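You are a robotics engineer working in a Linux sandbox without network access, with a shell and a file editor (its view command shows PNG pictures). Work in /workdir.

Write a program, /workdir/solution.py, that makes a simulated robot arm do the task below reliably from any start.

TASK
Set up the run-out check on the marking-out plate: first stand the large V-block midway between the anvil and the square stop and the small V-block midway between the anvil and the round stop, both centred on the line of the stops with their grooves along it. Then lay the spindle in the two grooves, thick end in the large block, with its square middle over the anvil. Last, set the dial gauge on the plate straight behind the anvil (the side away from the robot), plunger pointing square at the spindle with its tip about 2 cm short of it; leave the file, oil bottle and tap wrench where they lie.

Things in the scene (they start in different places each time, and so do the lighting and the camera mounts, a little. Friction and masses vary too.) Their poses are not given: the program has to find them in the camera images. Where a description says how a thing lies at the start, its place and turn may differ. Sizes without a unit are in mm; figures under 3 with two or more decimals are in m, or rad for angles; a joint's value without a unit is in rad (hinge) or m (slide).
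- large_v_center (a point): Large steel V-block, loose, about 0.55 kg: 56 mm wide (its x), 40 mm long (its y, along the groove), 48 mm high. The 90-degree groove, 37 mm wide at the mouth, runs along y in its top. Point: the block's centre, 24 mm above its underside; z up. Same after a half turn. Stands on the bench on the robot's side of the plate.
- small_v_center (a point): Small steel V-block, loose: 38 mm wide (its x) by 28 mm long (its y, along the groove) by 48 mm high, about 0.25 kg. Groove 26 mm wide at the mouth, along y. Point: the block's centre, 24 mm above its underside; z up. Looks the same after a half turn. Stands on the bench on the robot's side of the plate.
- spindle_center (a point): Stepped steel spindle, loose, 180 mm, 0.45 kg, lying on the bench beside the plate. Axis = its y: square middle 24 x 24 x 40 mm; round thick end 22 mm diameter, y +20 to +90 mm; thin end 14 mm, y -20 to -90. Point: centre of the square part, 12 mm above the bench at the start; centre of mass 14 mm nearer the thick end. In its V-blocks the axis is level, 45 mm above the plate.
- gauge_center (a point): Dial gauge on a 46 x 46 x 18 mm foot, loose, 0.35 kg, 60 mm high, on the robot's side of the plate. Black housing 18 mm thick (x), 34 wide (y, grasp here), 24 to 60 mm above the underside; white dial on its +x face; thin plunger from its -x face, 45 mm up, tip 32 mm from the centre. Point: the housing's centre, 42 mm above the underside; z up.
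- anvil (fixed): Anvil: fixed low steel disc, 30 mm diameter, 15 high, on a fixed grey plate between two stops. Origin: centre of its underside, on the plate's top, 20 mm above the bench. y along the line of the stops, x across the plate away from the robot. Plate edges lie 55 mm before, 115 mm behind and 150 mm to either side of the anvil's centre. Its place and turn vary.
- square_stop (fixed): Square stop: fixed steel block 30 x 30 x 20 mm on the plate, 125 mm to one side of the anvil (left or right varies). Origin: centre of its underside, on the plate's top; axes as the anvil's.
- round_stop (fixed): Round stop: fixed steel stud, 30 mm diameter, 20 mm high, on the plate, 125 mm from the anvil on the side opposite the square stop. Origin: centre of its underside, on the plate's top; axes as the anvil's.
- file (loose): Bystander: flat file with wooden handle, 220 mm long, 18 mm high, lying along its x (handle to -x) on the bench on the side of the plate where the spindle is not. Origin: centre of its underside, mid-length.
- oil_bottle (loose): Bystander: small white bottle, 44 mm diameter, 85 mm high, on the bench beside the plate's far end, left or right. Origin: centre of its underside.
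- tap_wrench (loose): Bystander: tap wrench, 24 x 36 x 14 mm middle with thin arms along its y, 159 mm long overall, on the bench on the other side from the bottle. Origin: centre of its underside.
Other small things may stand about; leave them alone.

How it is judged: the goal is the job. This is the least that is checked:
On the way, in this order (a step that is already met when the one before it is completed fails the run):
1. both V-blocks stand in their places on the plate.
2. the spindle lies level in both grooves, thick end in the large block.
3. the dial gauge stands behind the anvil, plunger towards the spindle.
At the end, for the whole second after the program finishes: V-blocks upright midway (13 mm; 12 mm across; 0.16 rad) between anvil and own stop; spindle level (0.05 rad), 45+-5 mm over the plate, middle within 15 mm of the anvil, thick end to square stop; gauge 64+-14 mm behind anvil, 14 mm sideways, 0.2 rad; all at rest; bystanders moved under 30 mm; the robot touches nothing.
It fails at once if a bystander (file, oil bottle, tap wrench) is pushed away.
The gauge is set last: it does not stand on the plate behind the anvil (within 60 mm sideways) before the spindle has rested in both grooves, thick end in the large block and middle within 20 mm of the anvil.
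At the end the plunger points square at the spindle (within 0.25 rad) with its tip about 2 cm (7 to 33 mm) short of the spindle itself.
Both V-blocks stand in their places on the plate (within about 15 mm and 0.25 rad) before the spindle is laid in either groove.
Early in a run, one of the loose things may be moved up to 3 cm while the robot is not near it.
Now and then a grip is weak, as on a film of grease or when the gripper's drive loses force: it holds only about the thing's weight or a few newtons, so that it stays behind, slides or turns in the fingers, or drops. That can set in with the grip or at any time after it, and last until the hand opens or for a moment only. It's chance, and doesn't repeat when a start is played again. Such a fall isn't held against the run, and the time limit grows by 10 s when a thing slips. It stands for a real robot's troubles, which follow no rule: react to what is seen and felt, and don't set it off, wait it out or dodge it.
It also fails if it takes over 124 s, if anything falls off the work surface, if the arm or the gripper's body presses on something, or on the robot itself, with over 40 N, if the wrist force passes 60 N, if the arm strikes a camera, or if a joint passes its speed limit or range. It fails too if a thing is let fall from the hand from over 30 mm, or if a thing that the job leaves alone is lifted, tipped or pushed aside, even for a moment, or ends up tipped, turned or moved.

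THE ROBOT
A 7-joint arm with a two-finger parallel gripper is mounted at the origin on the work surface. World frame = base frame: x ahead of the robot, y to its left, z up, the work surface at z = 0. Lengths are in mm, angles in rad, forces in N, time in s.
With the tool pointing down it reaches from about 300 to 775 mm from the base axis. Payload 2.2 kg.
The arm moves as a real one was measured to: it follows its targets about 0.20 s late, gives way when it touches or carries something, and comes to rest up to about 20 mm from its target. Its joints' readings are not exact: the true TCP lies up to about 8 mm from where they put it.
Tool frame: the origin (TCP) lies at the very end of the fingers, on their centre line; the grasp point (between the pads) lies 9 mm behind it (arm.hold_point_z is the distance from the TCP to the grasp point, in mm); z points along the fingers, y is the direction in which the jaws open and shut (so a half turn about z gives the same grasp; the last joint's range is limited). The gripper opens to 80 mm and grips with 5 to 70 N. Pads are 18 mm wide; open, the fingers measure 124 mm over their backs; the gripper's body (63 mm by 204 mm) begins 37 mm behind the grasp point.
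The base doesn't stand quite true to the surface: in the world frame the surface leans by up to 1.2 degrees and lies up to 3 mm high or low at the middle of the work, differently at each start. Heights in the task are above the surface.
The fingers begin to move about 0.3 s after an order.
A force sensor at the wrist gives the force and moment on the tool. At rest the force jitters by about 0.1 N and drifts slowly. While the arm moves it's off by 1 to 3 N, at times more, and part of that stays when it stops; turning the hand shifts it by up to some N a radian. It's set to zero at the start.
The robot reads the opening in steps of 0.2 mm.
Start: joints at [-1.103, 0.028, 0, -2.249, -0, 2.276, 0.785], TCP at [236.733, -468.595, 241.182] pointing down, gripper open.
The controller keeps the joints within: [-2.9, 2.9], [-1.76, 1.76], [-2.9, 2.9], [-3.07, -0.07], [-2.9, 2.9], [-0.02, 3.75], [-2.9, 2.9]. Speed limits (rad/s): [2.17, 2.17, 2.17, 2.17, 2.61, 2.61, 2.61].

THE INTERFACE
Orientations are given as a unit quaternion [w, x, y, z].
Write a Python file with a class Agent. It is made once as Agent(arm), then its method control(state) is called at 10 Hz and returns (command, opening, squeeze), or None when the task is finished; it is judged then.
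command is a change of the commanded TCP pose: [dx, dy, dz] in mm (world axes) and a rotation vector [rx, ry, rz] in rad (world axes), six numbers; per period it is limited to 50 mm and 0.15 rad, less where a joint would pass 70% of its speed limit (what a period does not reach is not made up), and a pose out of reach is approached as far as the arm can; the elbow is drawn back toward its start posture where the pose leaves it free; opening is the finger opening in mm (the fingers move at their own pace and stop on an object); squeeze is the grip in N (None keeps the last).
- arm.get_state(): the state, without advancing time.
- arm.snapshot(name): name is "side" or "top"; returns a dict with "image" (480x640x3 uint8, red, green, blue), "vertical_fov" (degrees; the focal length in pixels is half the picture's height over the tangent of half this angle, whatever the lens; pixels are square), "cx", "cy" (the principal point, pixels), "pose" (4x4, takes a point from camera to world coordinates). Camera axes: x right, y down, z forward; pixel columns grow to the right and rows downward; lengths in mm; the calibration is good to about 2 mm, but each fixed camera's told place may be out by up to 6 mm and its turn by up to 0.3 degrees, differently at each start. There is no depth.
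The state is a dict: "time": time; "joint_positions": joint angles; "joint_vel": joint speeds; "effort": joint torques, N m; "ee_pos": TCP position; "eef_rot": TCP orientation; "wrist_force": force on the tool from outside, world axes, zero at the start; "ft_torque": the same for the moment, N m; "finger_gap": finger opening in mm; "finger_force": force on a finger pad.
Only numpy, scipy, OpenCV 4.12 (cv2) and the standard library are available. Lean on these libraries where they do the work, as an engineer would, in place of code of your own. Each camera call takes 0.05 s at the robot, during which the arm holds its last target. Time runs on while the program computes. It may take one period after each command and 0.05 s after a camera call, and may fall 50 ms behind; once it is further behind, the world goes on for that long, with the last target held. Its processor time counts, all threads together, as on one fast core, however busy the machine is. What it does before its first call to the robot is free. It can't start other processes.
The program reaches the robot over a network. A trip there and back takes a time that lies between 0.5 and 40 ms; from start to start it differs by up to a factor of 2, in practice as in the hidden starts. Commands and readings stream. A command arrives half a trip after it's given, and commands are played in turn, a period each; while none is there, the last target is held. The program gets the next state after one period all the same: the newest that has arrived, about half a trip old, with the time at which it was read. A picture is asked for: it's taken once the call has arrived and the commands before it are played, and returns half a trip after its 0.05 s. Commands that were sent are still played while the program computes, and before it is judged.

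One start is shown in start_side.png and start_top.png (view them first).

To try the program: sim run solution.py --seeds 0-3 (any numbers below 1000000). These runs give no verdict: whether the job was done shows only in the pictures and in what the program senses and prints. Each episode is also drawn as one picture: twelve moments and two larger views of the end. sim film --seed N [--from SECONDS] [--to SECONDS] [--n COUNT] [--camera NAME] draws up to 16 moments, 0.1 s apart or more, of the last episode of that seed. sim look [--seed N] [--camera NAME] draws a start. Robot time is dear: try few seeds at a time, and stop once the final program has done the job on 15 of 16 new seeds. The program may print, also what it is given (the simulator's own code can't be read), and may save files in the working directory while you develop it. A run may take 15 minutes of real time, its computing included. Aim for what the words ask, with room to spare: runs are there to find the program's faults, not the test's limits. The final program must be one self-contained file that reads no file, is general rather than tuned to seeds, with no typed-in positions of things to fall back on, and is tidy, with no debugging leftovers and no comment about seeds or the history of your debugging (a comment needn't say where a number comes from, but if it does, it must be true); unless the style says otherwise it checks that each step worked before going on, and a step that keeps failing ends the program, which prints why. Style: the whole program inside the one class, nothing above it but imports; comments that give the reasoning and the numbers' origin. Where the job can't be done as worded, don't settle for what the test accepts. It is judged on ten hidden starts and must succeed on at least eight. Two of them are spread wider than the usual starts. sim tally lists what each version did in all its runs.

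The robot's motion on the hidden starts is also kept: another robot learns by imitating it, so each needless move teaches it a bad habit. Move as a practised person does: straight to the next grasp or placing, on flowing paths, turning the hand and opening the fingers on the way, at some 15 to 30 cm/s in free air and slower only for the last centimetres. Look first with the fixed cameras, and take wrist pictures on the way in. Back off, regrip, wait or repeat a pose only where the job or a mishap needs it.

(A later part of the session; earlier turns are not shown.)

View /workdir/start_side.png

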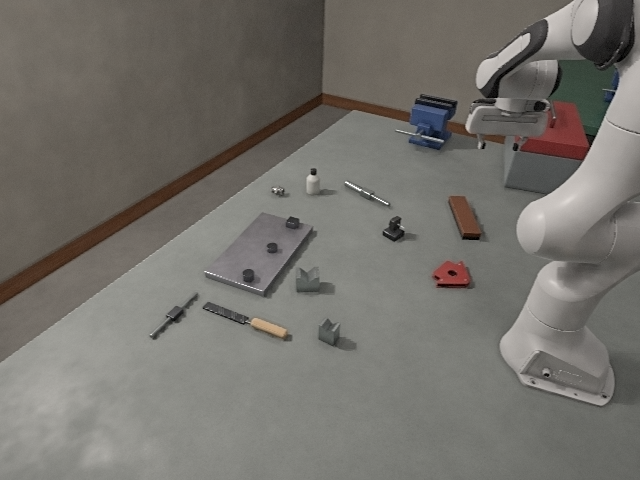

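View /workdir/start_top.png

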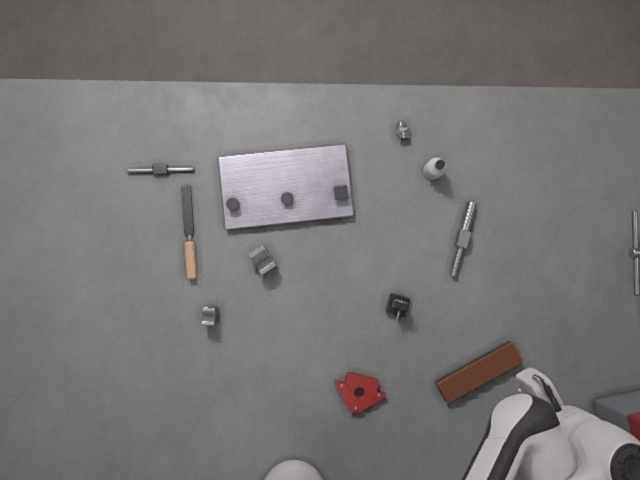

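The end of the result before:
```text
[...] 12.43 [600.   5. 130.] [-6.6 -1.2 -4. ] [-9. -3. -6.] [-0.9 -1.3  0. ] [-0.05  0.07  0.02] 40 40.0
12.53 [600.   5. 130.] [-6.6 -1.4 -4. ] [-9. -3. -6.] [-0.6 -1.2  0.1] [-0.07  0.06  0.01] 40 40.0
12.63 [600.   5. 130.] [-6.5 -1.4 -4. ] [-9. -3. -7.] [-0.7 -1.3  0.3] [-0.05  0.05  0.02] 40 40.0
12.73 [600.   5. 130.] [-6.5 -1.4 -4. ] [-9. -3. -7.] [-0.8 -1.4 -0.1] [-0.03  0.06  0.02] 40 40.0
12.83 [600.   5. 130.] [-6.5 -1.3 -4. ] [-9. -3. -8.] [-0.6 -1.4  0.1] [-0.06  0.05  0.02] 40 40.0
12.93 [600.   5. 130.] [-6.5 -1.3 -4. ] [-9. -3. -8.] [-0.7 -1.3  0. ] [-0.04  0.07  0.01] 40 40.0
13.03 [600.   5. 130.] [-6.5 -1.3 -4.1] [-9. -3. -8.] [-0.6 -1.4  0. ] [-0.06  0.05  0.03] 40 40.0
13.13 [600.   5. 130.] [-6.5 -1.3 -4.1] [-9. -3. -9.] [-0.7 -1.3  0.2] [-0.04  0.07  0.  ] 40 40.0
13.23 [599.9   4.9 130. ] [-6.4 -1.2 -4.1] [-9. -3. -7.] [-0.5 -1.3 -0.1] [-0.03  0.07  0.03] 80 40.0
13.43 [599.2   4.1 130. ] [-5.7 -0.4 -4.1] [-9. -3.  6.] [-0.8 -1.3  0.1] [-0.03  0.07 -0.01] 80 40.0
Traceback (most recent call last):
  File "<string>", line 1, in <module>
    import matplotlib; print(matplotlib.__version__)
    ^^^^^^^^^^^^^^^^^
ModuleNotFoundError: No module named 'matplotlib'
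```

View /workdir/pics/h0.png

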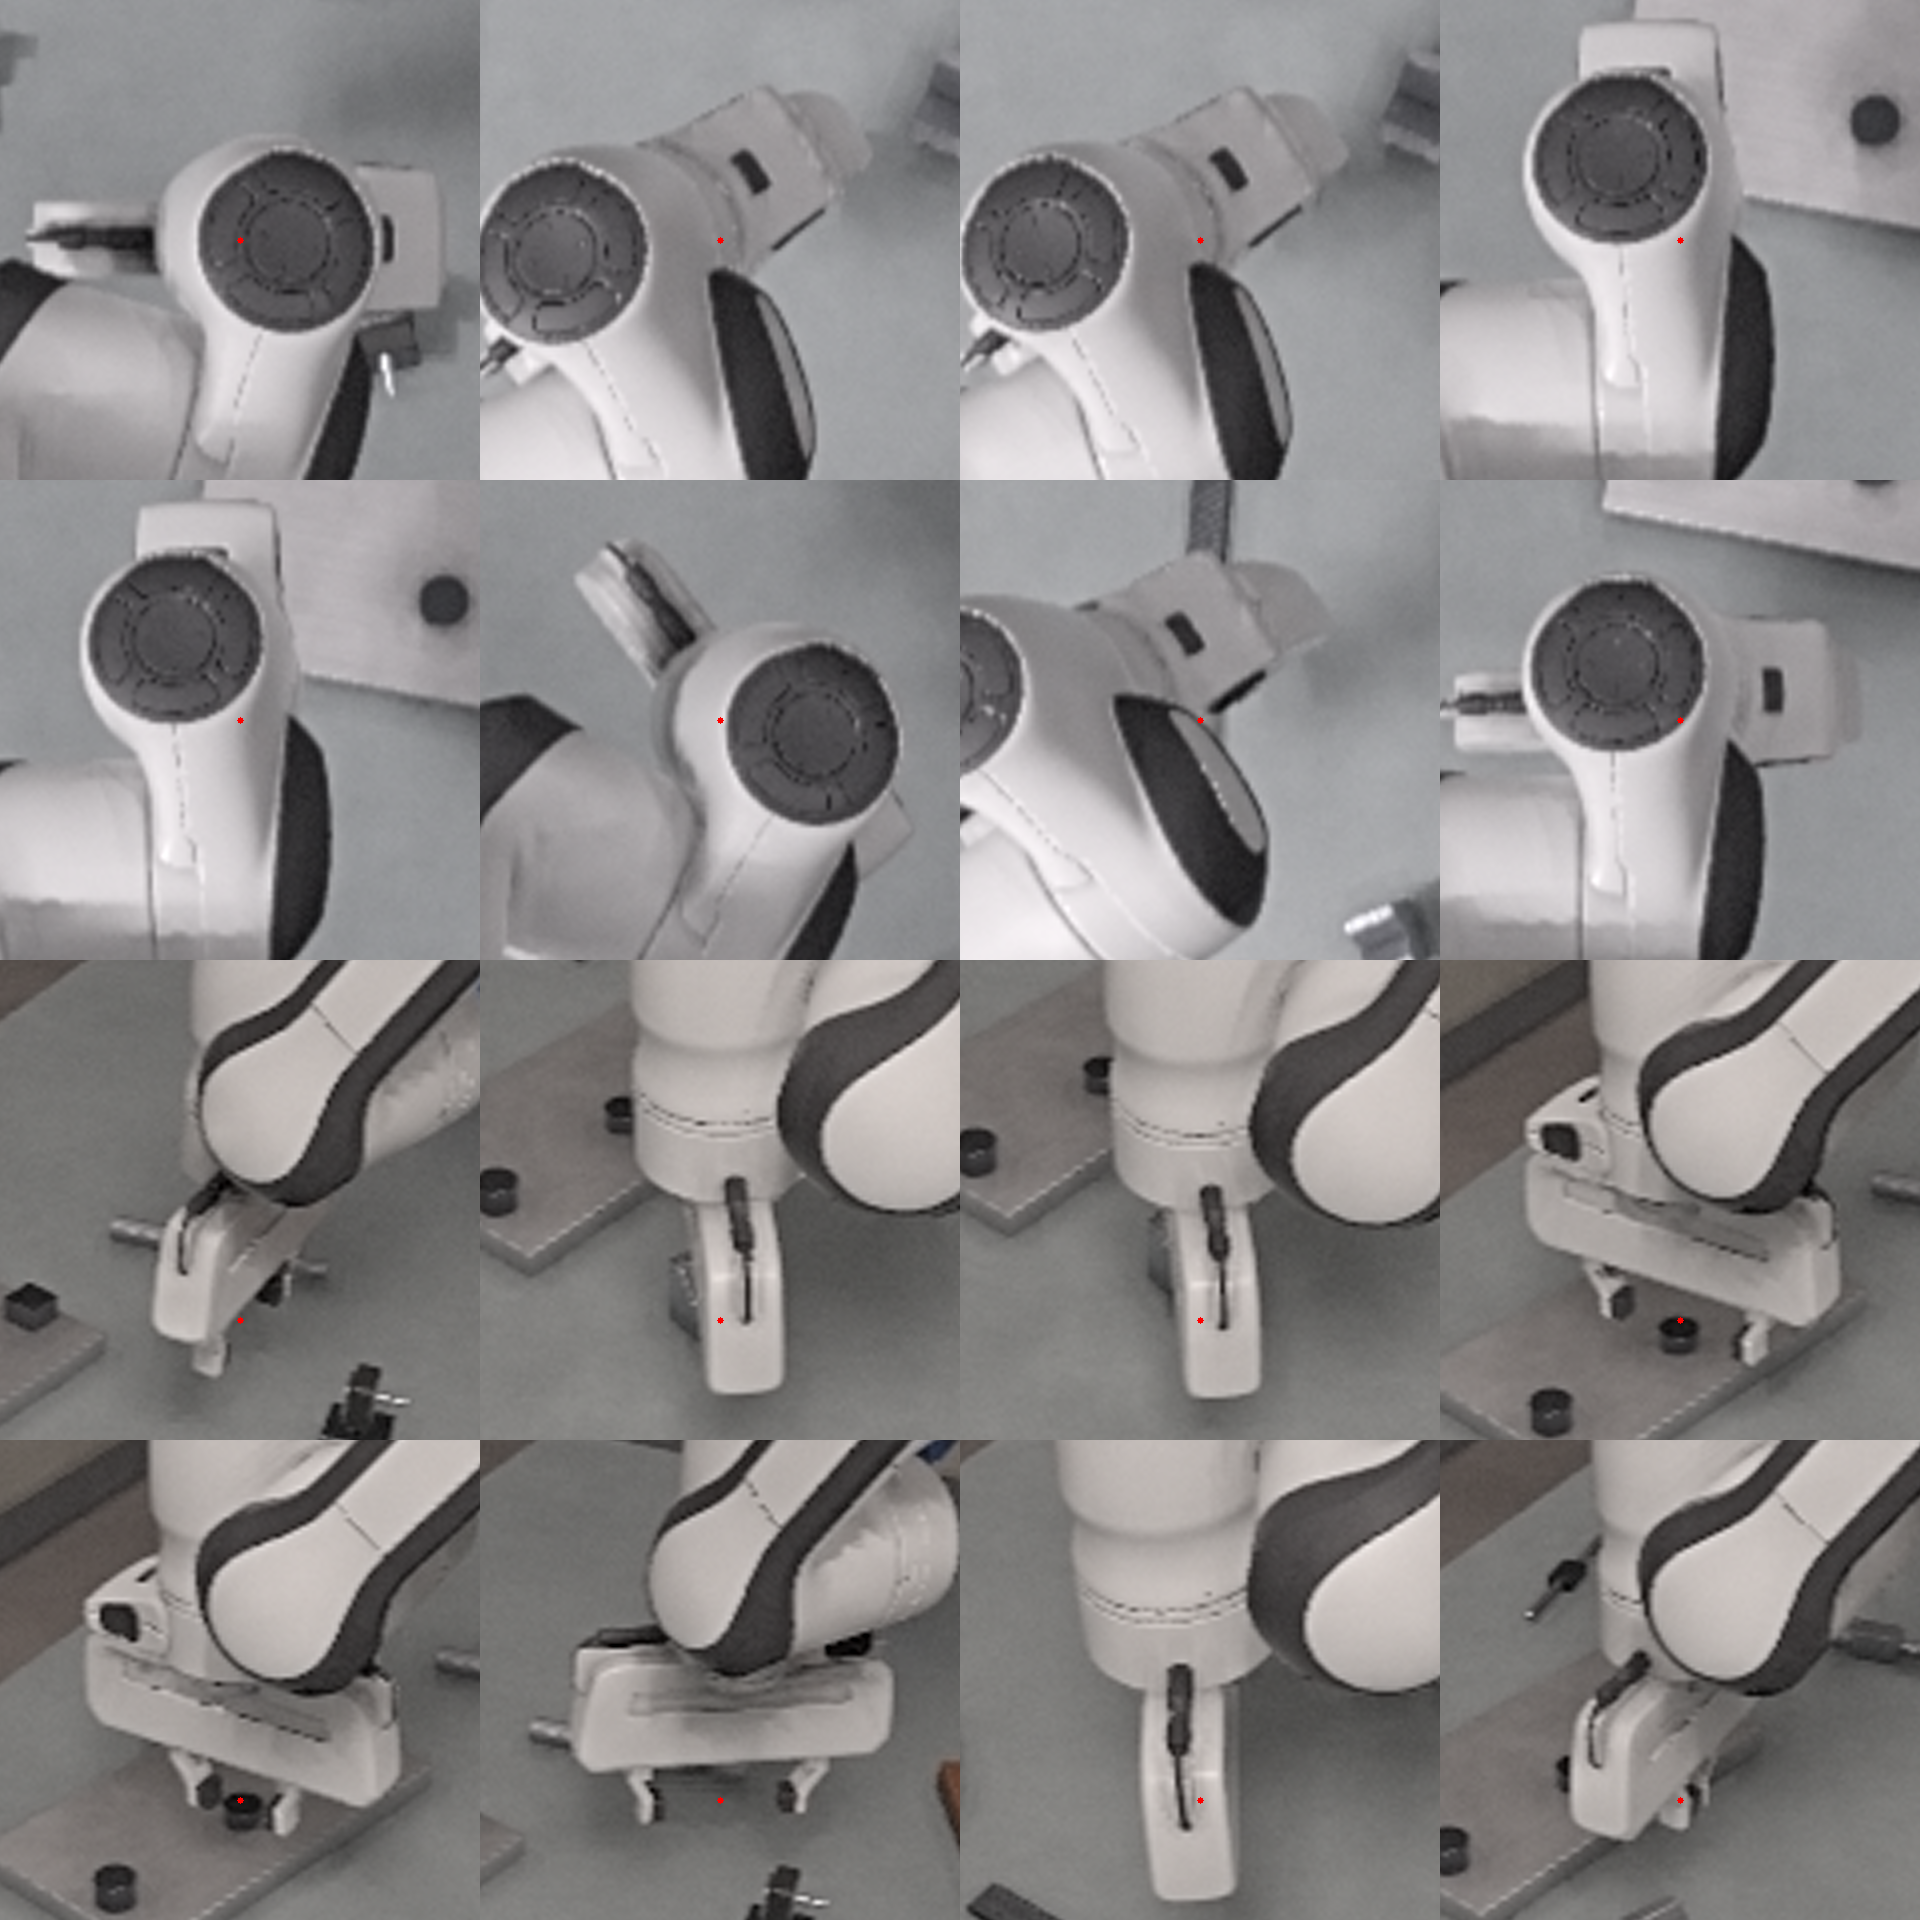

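```bash
cd /workdir; cat > vis.py <<'E'
from types import SimpleNamespace as Record
import cv2
import numpy as np
from scipy import fft, ndimage, optimize
from scipy.spatial.transform import Rotation

class Agent:
    PLATE_TOP = 20.0
    CELL = 3.0
    MAP_ORIGIN = np.array([150.0, -576.0])
    MAP_SHAPE = (256, 384)
    def __init__(self):
        cv2.setNumThreads(1)
        self.shapes = self.build_shapes()
        self.stencils = {n: self.build_stencils(n) for n in self.shapes}
        self.side_fix = np.zeros(6)
        self.bench = np.zeros(3)

    @staticmethod
    def prism(profile, axis, low, high, step=4.0):
        """Rows: point, tangent*length, two face normals, kind"""
        profile = np.array(profile, float)
        run = np.roll(profile, -1, 0) - profile
        normal = np.c_[run[:, 1], -run[:, 0], np.zeros(len(run))] / np.hypot(*run.T)[:, None]
        rows = []
        def edge(a, b, n1, n2, kind):
            a, b = np.array(a), np.array(b)
            n = max(1, round(np.linalg.norm(b - a) / step))
            for u in (np.arange(n) + 0.5) / n:
                rows.append([a + u * (b - a), (b - a) / n, n1, n2, [kind] * 3])
        for i, p in enumerate(profile):
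            bend = np.cross(normal[i - 1], normal[i])[2]
            kind = 2 if bend < 0 else 0 if bend < 0.6 else 1
            edge([*p, low], [*p, high], normal[i - 1], normal[i], kind)
            for level, cap in ((low, -1), (high, 1)):
                edge([*p, level], [*(p + run[i]), level], normal[i], [0, 0, cap], 1)
        return np.array(rows)[:, :, {"x": [2, 0, 1], "y": [0, 2, 1], "z": [0, 1, 2]}[axis]]

    def build_shapes(self):
        def rect(a, b, w, h):
            return np.array([[-w, -h], [w, -h], [w, h], [-w, h]]) / 2 + [a, b]
        def circle(a, b, d, n=16):
            t = np.arange(n) * 2 * np.pi / n
            return np.c_[a + d / 2 * np.cos(t), b + d / 2 * np.sin(t)]
        def v_block(w, l, m):
            w, m = w / 2, m / 2
            return [self.prism([(-w, -24), (w, -24), (w, 24), (m, 24), (0, 24 - m), (-m, 24), (-w, 24)], "y", -l / 2, l / 2)]
        def plate(side):
            return [self.prism(rect(30, 0, 170, 300), "z", -20, 0, 12), self.prism(circle(0, 0, 30), "z", 0, 15),
                    self.prism(rect(0, 125 * side, 30, 30), "z", 0, 20), self.prism(circle(0, -125 * side, 30), "z", 0, 20)]
        parts = {
            "large": v_block(56, 40, 37), "small": v_block(38, 28, 26),
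            "spindle": [self.prism(rect(0, 0, 24, 24), "y", -20, 20), self.prism(circle(0, 0, 22), "y", 20, 90, 6), self.prism(circle(0, 0, 14), "y", -90, -20, 6)],
            "gauge": [self.prism(rect(0, 0, 46, 46), "z", -30, -12), self.prism(rect(0, 0, 18, 34), "z", -6, 30), self.prism(circle(0, 15, 5, 12), "x", -32, -9, 3)],
            "plate+": plate(1), "plate-": plate(-1)}
        return {n: np.concatenate(p) for n, p in parts.items()}
    HALF = dict(large=24, small=24, spindle=12, gauge=30); HALF.update({'plate+':20,'plate-':20})
    def turns(self, name):
        if name.startswith("plate"): return np.arange(-0.8, 0.81, 0.04)
        n, span = {"large": (16, np.pi), "small": (12, np.pi), "gauge": (28, 2 * np.pi), "spindle": (80, 2 * np.pi)}[name]
        return np.arange(n) * span / n

    @staticmethod
    def yawed(a):
        a = np.atleast_1d(a)
        return Rotation.from_rotvec(np.outer(a, [0, 0, 1])).as_matrix()

    def edges(self, name, rot, pos, eye):
        s = self.shapes[name]
        pts, tan, n1, n2 = (s[:, i] @ rot.transpose(0, 2, 1) for i in range(4))
        pts = pts + pos
        f1, f2 = (((eye - pts) * n).sum(-1) > 0 for n in (n1, n2))
        kind = s[:, 4, 0]
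        seen = np.where(kind == 1, f1 | f2, np.where(kind == 2, f1 & f2, f1 ^ f2))
        return pts, tan, seen

    def build_stencils(self, name):
        pts, tan, seen = self.edges(name, self.yawed(self.turns(name)), np.zeros(3), np.array([1., 1., 1e5]))
        out = []
        for p, t, s in zip(pts, tan, seen):
            t = t[s, 1] + 1j * t[s, 0]
            cell = np.rint(p[s, :2] / self.CELL).astype(int)
            st = np.zeros(self.MAP_SHAPE, np.complex64)
            np.add.at(st, (cell[:, 0], cell[:, 1]), -t * t / (abs(t) + 1e-6))
            out.append(fft.fft2(st).conj())
        return out

    @staticmethod
    def edge_field(grey):
        g = cv2.Sobel(grey, cv2.CV_32F, 1, 0, scale=1 / 8) + 1j * cv2.Sobel(grey, cv2.CV_32F, 0, 1, scale=1 / 8)
        m = abs(g)
        return (g * g / (m * (m + 0.03) + 1e-4)).astype(np.complex64)
    @staticmethod
    def blur(field, sigma):
        return cv2.GaussianBlur(field.view(np.float32).reshape(*field.shape, 2), (0, 0), sigma).view(np.complex64)[..., 0]

    def view(self, name, shot):
        v = Record(name=name, told=np.array(shot["pose"]), focal=240 / np.tan(np.radians(shot["vertical_fov"]) / 2), centre=complex(shot["cx"], shot["cy"]), image=shot['image'])
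        self.aim(v)
        v.grey = np.log(cv2.cvtColor(shot["image"], cv2.COLOR_RGB2GRAY).astype(np.float32) + 15)
        v.fine = self.edge_field(v.grey)
        v.coarse = self.blur(v.fine, 0.9)
        return v
    def aim(self, v):
        fix = self.side_fix if v.name == "side" else np.zeros(6)
        v.rot = Rotation.from_rotvec(fix[3:]).as_matrix() @ v.told[:3, :3]
        v.eye = v.told[:3, 3] + fix[:3]
    @staticmethod
    def project(v, pts):
        c = (pts - v.eye) @ v.rot
        return v.centre + v.focal * (c[..., 0] + 1j * c[..., 1]) / c[..., 2]
    @staticmethod
    def back_project(v, pix, z):
        d = (pix - v.centre) / v.focal
        ray = v.rot @ [d.real, d.imag, 1]
        return v.eye + ray * (z - v.eye[2]) / ray[2]
    def bench_z(self, p):
        return self.bench[0] + self.bench[1] * (p[0] - 500) + self.bench[2] * p[1]

    def score(self, name, views, rot, pos, shifts, coarse=False):
        """(turns, shifts)"""
        total, length = 0, 0
        for v in views:
            pts, tan, seen = self.edges(name, rot, pos, v.eye)
            keep = seen.any(0)
            pts, tan, seen = pts[:, keep], tan[:, keep], seen[:, keep]
            pix = self.project(v, pts)
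            t = (self.project(v, pts + tan) - pix) * seen
            want = (-t * t / (abs(t) + 1e-6)).conj().astype(np.complex64)
            move = (self.project(v, pos + shifts) - self.project(v, pos)).astype(np.complex64)
            at = (pix.astype(np.complex64)[:, None, :] + move[:, None]).reshape(-1, pix.shape[1])
            f = v.coarse if coarse else v.fine
            got = cv2.remap(f.view(np.float32).reshape(480, 640, 2), at.view(np.float32).reshape(*at.shape, 2), None, cv2.INTER_LINEAR).view(np.complex64).reshape(len(rot), len(shifts), -1)
            total = total + (got @ want[:, :, None])[..., 0].real
            length = length + abs(t).sum(1)[:, None]
        return total / length

    @staticmethod
    def grid(step, n, zs=(0,)):
        a = np.arange(-n, n + 1) * step
        return np.stack(np.meshgrid(a, a, zs), -1).reshape(-1, 3)

    def best(self, name, views, pos, yaws, shifts, coarse=False):
        s = self.score(name, views, self.yawed(yaws), pos, shifts, coarse)
        i, j = np.unravel_index(s.argmax(), s.shape)
        return Record(pos=pos + shifts[j], yaw=yaws[i], score=float(s[i, j]))

    def refine(self, name, views, fit, lift=0):
        arm = np.hypot(*self.shapes[name][:, 0, :2].T).mean()
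        for step in (1.4, 0.5):
            fit = self.best(name, views, fit.pos, fit.yaw + np.arange(-2, 3) * step / arm, self.grid(step, 2, np.arange(-lift, lift + 1) * step))
        return fit

    def bench_map(self, top):
        corners = np.array([[0, 0], [300, 0], [300, 200], [0, 200]], np.float32)
        pix = self.project(top, np.c_[self.MAP_ORIGIN + corners[:, ::-1] * self.CELL, [35] * 4])
        h = cv2.getPerspectiveTransform(np.float32(np.c_[pix.real, pix.imag]), corners)
        flat = cv2.warpPerspective(top.grey, h, self.MAP_SHAPE[::-1], borderMode=cv2.BORDER_REPLICATE)
        return fft.fft2(self.blur(self.edge_field(flat), 0.7))

    def proposals(self, name, top, spectrum, count):
        maps = np.array([fft.ifft2(spectrum * s).real for s in self.stencils[name]])
        peak = maps.max(0)
        xy = self.MAP_ORIGIN + np.moveaxis(np.indices(self.MAP_SHAPE), 0, -1) * self.CELL
        r = np.hypot(xy[...,0], xy[...,1])
        peak[(r < 280) | (r > 800) | (abs(xy[...,1])>520)] = 0
        out = []
        for _ in range(count):
            i = np.unravel_index(peak.argmax(), peak.shape)
            z = self.HALF[name] + self.bench_z(xy[i])
            pos = self.back_project(top, self.project(top, np.r_[xy[i], 35]), z + (0 if name[0]=='p' else self.HALF[name] * 0.5)); pos[2] = z
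            out.append(Record(pos=pos, yaw=self.turns(name)[maps[:, i[0], i[1]].argmax()], s=peak[i]))
            peak[max(0, i[0] - 7):i[0] + 8, max(0, i[1] - 7):i[1] + 8] = 0
        return out

    def survey(self, top, side):
        spec = self.bench_map(top)
        p = self.proposals("plate+", top, spec, 1)[0]
        fits = {n: self.refine(n, [top], self.best(n, [top], p.pos, p.yaw + np.array([-.02, 0, .02]), self.grid(2, 3), True)) for n in ("plate+", "plate-")}
        pn = max(fits, key=lambda n: fits[n].score)
        self.dbg = {n: round(f.score, 2) for n, f in fits.items()}
        plate = fits[pn]
        f2 = self.refine(pn, [side], self.best(pn, [side], plate.pos, plate.yaw + np.array([-.02, 0, .02]), self.grid(2.5, 12), True))
        self.side_fix[:3] = plate.pos - f2.pos
        self.dbg['side'] = (self.side_fix[:2].round(1), round(f2.score, 2), round(f2.yaw - plate.yaw, 3))
        self.aim(side)
        found = {pn: plate}
        self.cands = {}
        for name in ("spindle", "gauge", "large", "small"):
            c = []
            for p in self.proposals(name, top, spec, 4 if name == 'spindle' else 10):
                yaws = self.turns(name) if name != "spindle" else p.yaw + np.add.outer([0, np.pi], [-.04, 0, .04]).ravel()
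                f = self.best(name, [top, side], p.pos, yaws, self.grid(2.5, 2, (-3, 0, 3)), True)
                c.append(self.refine(name, [top, side], f, 2))
            c.sort(key=lambda f: -f.score)
            self.cands[name] = c
            found[name] = c[0]
        return found
E
cat > tv.py <<'E'
import pickle,cv2,numpy as np,sys,time
from vis import Agent
np.set_printoptions(suppress=True,precision=2,linewidth=200)
A=Agent(); tiles=[]
def tile(A,v,name,f,half,S):
    c=A.project(v,f.pos); o=np.array([c.real,c.imag])-half
    im=cv2.warpAffine(v.image[:,:,::-1],np.array([[S,0,-S*o[0]],[0,S,-S*o[1]]]),(int(2*half*S),)*2,flags=cv2.INTER_CUBIC)
    im=cv2.convertScaleAbs(im,alpha=1.4)
    p,t,s=A.edges(name,A.yawed(f.yaw),f.pos,v.eye)
    for q in A.project(v,p[s]): cv2.circle(im,(int(round((q.real-o[0])*S)),int(round((q.imag-o[1])*S))),1,(0,0,255),-1)
    return im
for k in range(20):
    d=pickle.load(open('data/s%03d.pkl'%k,'rb')); A.side_fix[:]=0
    t=time.process_time(); top,side=A.view('top',d['top']),A.view('side',d['side']); F=A.survey(top,side); t=time.process_time()-t
    print(k,'%.2f'%t,A.dbg)
    for n,c in A.cands.items(): print('   ',n,c[0].pos.round(1),round(c[0].yaw,2),[round(f.score,2) for f in c[:4]],[round(np.hypot(*(f.pos-c[0].pos)[:2])) for f in c[1:4]])
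    tiles.append(np.hstack([tile(A,v,n,F[n],*((48,2.5) if n=='spindle' else (24,5))) for n in ('large','small','gauge','spindle') for v in (top,side)]))
for j in range(3): cv2.imwrite('pics/t%d.png'%j,np.vstack(tiles[j*7:j*7+7]))
E
OMP_NUM_THREADS=1 python3 tv.py
```

View /workdir/pics/t0.png

```text
0 0.77 {'plate+': 0.77, 'plate-': 0.83, 'side': (array([13., -7.]), 0.55, np.float64(0.005))}
    spindle [ 570.6 -411.4    8.1] 1.72 [0.46, 0.34, 0.3, 0.25] [742, 745, 742]
    gauge [ 385.9 -228.6   34.8] 0.18 [0.43, 0.28, 0.23, 0.19] [287, 408, 264]
    large [515.   29.9  30.8] 2.75 [0.5, 0.23, 0.21, 0.19] [18, 461, 218]
    small [382.7 202.2  30.8] 0.31 [0.39, 0.31, 0.28, 0.26] [508, 235, 425]
1 0.70 {'plate+': 0.71, 'plate-': 0.67, 'side': (array([0. , 5.5]), 0.63, np.float64(0.0))}
    spindle [580.2 389.5  14.1] 8.05 [0.45, 0.36, 0.32, 0.29] [650, 663, 645]
    gauge [518.5  98.8  30.8] 5.97 [0.38, 0.22, 0.21, 0.19] [368, 173, 176]
    large [ 368.6 -237.9   28. ] 0.25 [0.46, 0.23, 0.23, 0.19] [366, 364, 541]
    small [374.1 210.8  29.8] 0.36 [0.48, 0.27, 0.25, 0.24] [303, 447, 376]
2 0.69 {'plate+': 0.68, 'plate-': 0.74, 'side': (array([ 1.6, -5.6]), 0.63, np.float64(-0.008))}
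    spindle [ 617.8 -363.9    6.6] 1.82 [0.41, 0.34, 0.34, 0.19] [734, 734, 157]
    gauge [414.5 188.6  31.9] 5.92 [0.4, 0.24, 0.2, 0.19] [351, 460, 305]
    large [ 569.9 -127.3   20.7] 0.2 [0.45, 0.23, 0.21, 0.17] [343, 123, 22]
    small [444.5 111.9  25.6] 3.02 [0.41, 0.28, 0.25, 0.25] [383, 285, 313]
3 0.66 {'plate+': 0.75, 'plate-': 0.81, 'side': (array([-0.5, -3. ]), 0.6, np.float64(-0.005))}
    spindle [414.1 366.8   9.7] 4.5 [0.42, 0.36, 0.36, 0.3] [727, 726, 724]
    gauge [445.2  -3.4  26.1] 5.83 [0.45, 0.28, 0.23, 0.21] [83, 262, 178]
    large [471.5  81.3  20. ] 2.26 [0.49, 0.24, 0.21, 0.2] [91, 591, 195]
    small [500.  -94.   22.6] 0.55 [0.45, 0.3, 0.28, 0.24] [182, 139, 217]
4 0.52 {'plate+': 0.81, 'plate-': 0.75, 'side': (array([-0.9, -6.6]), 0.49, np.float64(0.0))}
    spindle [579.1 229.9  13.2] 7.9 [0.42, 0.33, 0.33, 0.28] [649, 652, 644]
    gauge [525.8 -54.   32.5] 6.15 [0.44, 0.25, 0.22, 0.2] [106, 417, 342]
    large [541.   49.3  26.5] 0.05 [0.48, 0.26, 0.26, 0.26] [497, 104, 16]
    small [ 530.6 -140.9   25.6] 0.22 [0.43, 0.32, 0.3, 0.29] [273, 168, 115]
5 0.50 {'plate+': 0.69, 'plate-': 0.75, 'side': (array([ 1.9, -3.4]), 0.6, np.float64(-0.008))}
    spindle [ 508.8 -408.5    7.6] 1.51 [0.44, 0.42, 0.38, 0.35] [640, 653, 618]
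    gauge [444.9 162.5  36.3] 0.35 [0.49, 0.25, 0.2, 0.2] [225, 31, 320]
    large [456.5 -59.5  26.5] 2.82 [0.5, 0.29, 0.25, 0.23] [211, 126, 222]
    small [ 542.5 -138.4   24.6] 0.07 [0.46, 0.33, 0.32, 0.27] [120, 130, 185]
6 0.48 {'plate+': 0.73, 'plate-': 0.79, 'side': (array([-5. , -1.6]), 0.6, np.float64(-0.005))}
    spindle [596.9 293.9  11.6] 8.11 [0.46, 0.35, 0.35, 0.3] [468, 472, 464]
    gauge [513.8  63.4  31.4] 5.95 [0.47, 0.27, 0.24, 0.2] [511, 321, 246]
    large [ 553.9 -253.2   23.6] 2.98 [0.49, 0.24, 0.24, 0.21] [323, 319, 17]
    small [451.8 -84.5  26. ] 0.05 [0.36, 0.33, 0.29, 0.26] [238, 264, 151]
7 0.50 {'plate+': 0.83, 'plate-': 0.79, 'side': (array([-5.5, -2.5]), 0.59, np.float64(-0.007))}
    spindle [ 540.6 -285.1    5.2] 4.49 [0.44, 0.34, 0.32, 0.3] [613, 616, 622]
    gauge [352.4 264.8  28.4] 0.12 [0.45, 0.23, 0.23, 0.21] [154, 398, 275]
    large [402.  116.8  22.1] 0.09 [0.52, 0.27, 0.25, 0.25] [45, 155, 226]
    small [ 422.3 -149.3   18.6] 3.02 [0.45, 0.31, 0.3, 0.28] [263, 408, 204]
8 0.48 {'plate+': 0.79, 'plate-': 0.87, 'side': (array([6.4, 3.4]), 0.56, np.float64(0.007))}
    spindle [ 516.  -325.5   14.1] 7.73 [0.45, 0.31, 0.29, 0.29] [675, 678, 230]
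    gauge [436.1 254.7  33.3] 0.13 [0.45, 0.25, 0.23, 0.22] [649, 482, 237]
    large [ 485.1 -216.8   27.9] 0.37 [0.44, 0.28, 0.26, 0.19] [273, 472, 199]
    small [478.   -5.6  20. ] 2.48 [0.42, 0.34, 0.27, 0.25] [238, 201, 212]
9 0.50 {'plate+': 0.67, 'plate-': 0.73, 'side': (array([ 15.9, -17.9]), 0.6, np.float64(0.012))}
    spindle [ 518.3 -288.4   15.3] 1.81 [0.41, 0.32, 0.31, 0.24] [637, 631, 658]
    gauge [ 462.3 -122.8   33. ] 0.38 [0.41, 0.25, 0.2, 0.2] [106, 287, 270]
    large [527.  -44.1  28.9] 3.0 [0.46, 0.28, 0.23, 0.21] [109, 190, 168]
    small [520.1 154.2  30.8] 0.45 [0.45, 0.3, 0.28, 0.27] [335, 225, 205]
10 0.54 {'plate+': 0.77, 'plate-': 0.72, 'side': (array([ 2.5, -9.1]), 0.57, np.float64(0.0))}
    spindle [487.  382.1  17.8] 4.8 [0.44, 0.34, 0.29, 0.27] [725, 734, 712]
    gauge [482.4 107.1  36.3] 3.59 [0.25, 0.24, 0.21, 0.18] [532, 141, 622]
    large [474.4 106.4  28. ] 0.36 [0.46, 0.28, 0.23, 0.22] [550, 503, 306]
    small [ 412.7 -188.4   27.8] -0.12 [0.39, 0.33, 0.3, 0.27] [331, 404, 287]
11 0.63 {'plate+': 0.78, 'plate-': 0.72, 'side': (array([-10. ,  -2.5]), 0.51, np.float64(0.0))}
    spindle [ 488.7 -379.5    5.2] 8.15 [0.44, 0.33, 0.33, 0.29] [697, 696, 190]
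    gauge [434.7  45.2  31.4] 0.34 [0.49, 0.28, 0.21, 0.21] [450, 179, 153]
    large [391.6 195.8  22. ] 0.64 [0.44, 0.29, 0.28, 0.24] [563, 160, 575]
    small [458.8 -46.4  25.2] 2.97 [0.42, 0.31, 0.28, 0.27] [204, 110, 136]
12 0.70 {'plate+': 0.83, 'plate-': 0.76, 'side': (array([-3. , -1.1]), 0.62, np.float64(0.004))}
    spindle [547.9 298.1   7.2] 4.52 [0.46, 0.32, 0.3, 0.26] [612, 624, 138]
    gauge [426.   85.   31.9] -0.02 [0.54, 0.28, 0.25, 0.25] [463, 303, 133]
    large [443.6 214.9  19.1] 0.49 [0.54, 0.3, 0.27, 0.24] [471, 134, 588]
    small [ 495.2 -242.    28.9] 2.33 [0.42, 0.35, 0.32, 0.3] [408, 31, 168]
13 0.75 {'plate+': 0.78, 'plate-': 0.73, 'side': (array([10.,  0.]), 0.56, np.float64(0.008))}
    spindle [ 478.  -339.9   13.4] 7.89 [0.44, 0.31, 0.31, 0.29] [715, 728, 715]
    gauge [419.4 265.8  23.2] 0.47 [0.33, 0.26, 0.23, 0.23] [334, 661, 307]
    large [487.6 -58.6  27.9] 2.78 [0.48, 0.29, 0.22, 0.19] [362, 371, 91]
    small [ 413.  -125.4   28.4] 0.16 [0.41, 0.31, 0.3, 0.26] [261, 353, 196]
14 0.79 {'plate+': 0.78, 'plate-': 0.75, 'side': (array([-4.6,  3.6]), 0.75, np.float64(0.008))}
    spindle [565.4 388.4  10.4] 8.02 [0.47, 0.34, 0.32, 0.3] [688, 693, 685]
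    gauge [507.9 230.9  29.5] 5.99 [0.49, 0.24, 0.22, 0.22] [442, 428, 108]
    large [ 510.5 -203.5   24.9] 0.07 [0.45, 0.28, 0.2, 0.2] [434, 195, 457]
    small [509.  -17.1  23.3] 3.0 [0.41, 0.28, 0.27, 0.27] [183, 212, 182]
15 0.67 {'plate+': 0.79, 'plate-': 0.74, 'side': (array([ 8. , -4.5]), 0.6, np.float64(-0.02))}
    spindle [ 576.9 -297.     6.2] 4.55 [0.46, 0.3, 0.28, 0.24] [637, 648, 623]
    gauge [ 545.  -186.6   27.9] 6.12 [0.36, 0.25, 0.24, 0.23] [341, 225, 165]
    large [534.  -20.1  22.8] 0.09 [0.54, 0.24, 0.23, 0.22] [15, 207, 162]
    small [477.  240.3  28.4] 0.36 [0.53, 0.32, 0.3, 0.28] [243, 400, 303]
16 0.55 {'plate+': 0.77, 'plate-': 0.71, 'side': (array([-12.5,   3. ]), 0.55, np.float64(0.008))}
    spindle [ 524.4 -378.8    5.2] 1.77 [0.51, 0.32, 0.31, 0.29] [715, 730, 708]
    gauge [462.2  18.9  30.5] 0.18 [0.46, 0.26, 0.23, 0.22] [202, 443, 198]
    large [ 473.5 -180.4   26.5] 0.23 [0.51, 0.28, 0.21, 0.2] [198, 393, 331]
    small [429.2 203.9  19.2] 0.19 [0.42, 0.31, 0.31, 0.29] [286, 446, 355]
17 0.59 {'plate+': 0.78, 'plate-': 0.72, 'side': (array([-9.1, 11.1]), 0.59, np.float64(-0.013))}
    spindle [ 577.9 -271.     7.1] 1.39 [0.44, 0.34, 0.34, 0.28] [622, 625, 150]
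    gauge [451.  148.2  29.4] 6.15 [0.38, 0.25, 0.23, 0.21] [228, 116, 310]
    large [411.6  40.3  25.4] 2.93 [0.5, 0.23, 0.23, 0.23] [191, 415, 267]
    small [ 426.3 -145.4   22. ] -0.03 [0.43, 0.3, 0.29, 0.27] [183, 376, 288]
18 0.57 {'plate+': 0.81, 'plate-': 0.75, 'side': (array([ 2.5, -3.6]), 0.56, np.float64(-0.005))}
    spindle [ 550.  -334.2    5.2] 8.12 [0.49, 0.34, 0.31, 0.27] [674, 675, 684]
    gauge [ 497.3 -138.8   25.1] 0.12 [0.51, 0.24, 0.24, 0.24] [333, 246, 483]
    large [463.6 104.9  22.4] 0.15 [0.47, 0.26, 0.25, 0.24] [249, 498, 41]
    small [409.5 189.3  21.4] 0.19 [0.4, 0.32, 0.31, 0.28] [324, 301, 431]
19 0.74 {'plate+': 0.79, 'plate-': 0.74, 'side': (array([-4.1,  7. ]), 0.68, np.float64(-0.008))}
    spindle [618.1 305.6  13.2] 5.01 [0.4, 0.31, 0.31, 0.2] [700, 708, 39]
    gauge [524.2  94.7  28.9] 6.14 [0.45, 0.27, 0.25, 0.23] [512, 107, 245]
    large [443.  161.8  21. ] 2.47 [0.56, 0.24, 0.24, 0.24] [538, 35, 309]
    small [ 464.5 -152.9   19.6] 0.41 [0.53, 0.3, 0.29, 0.26] [346, 205, 255]
```

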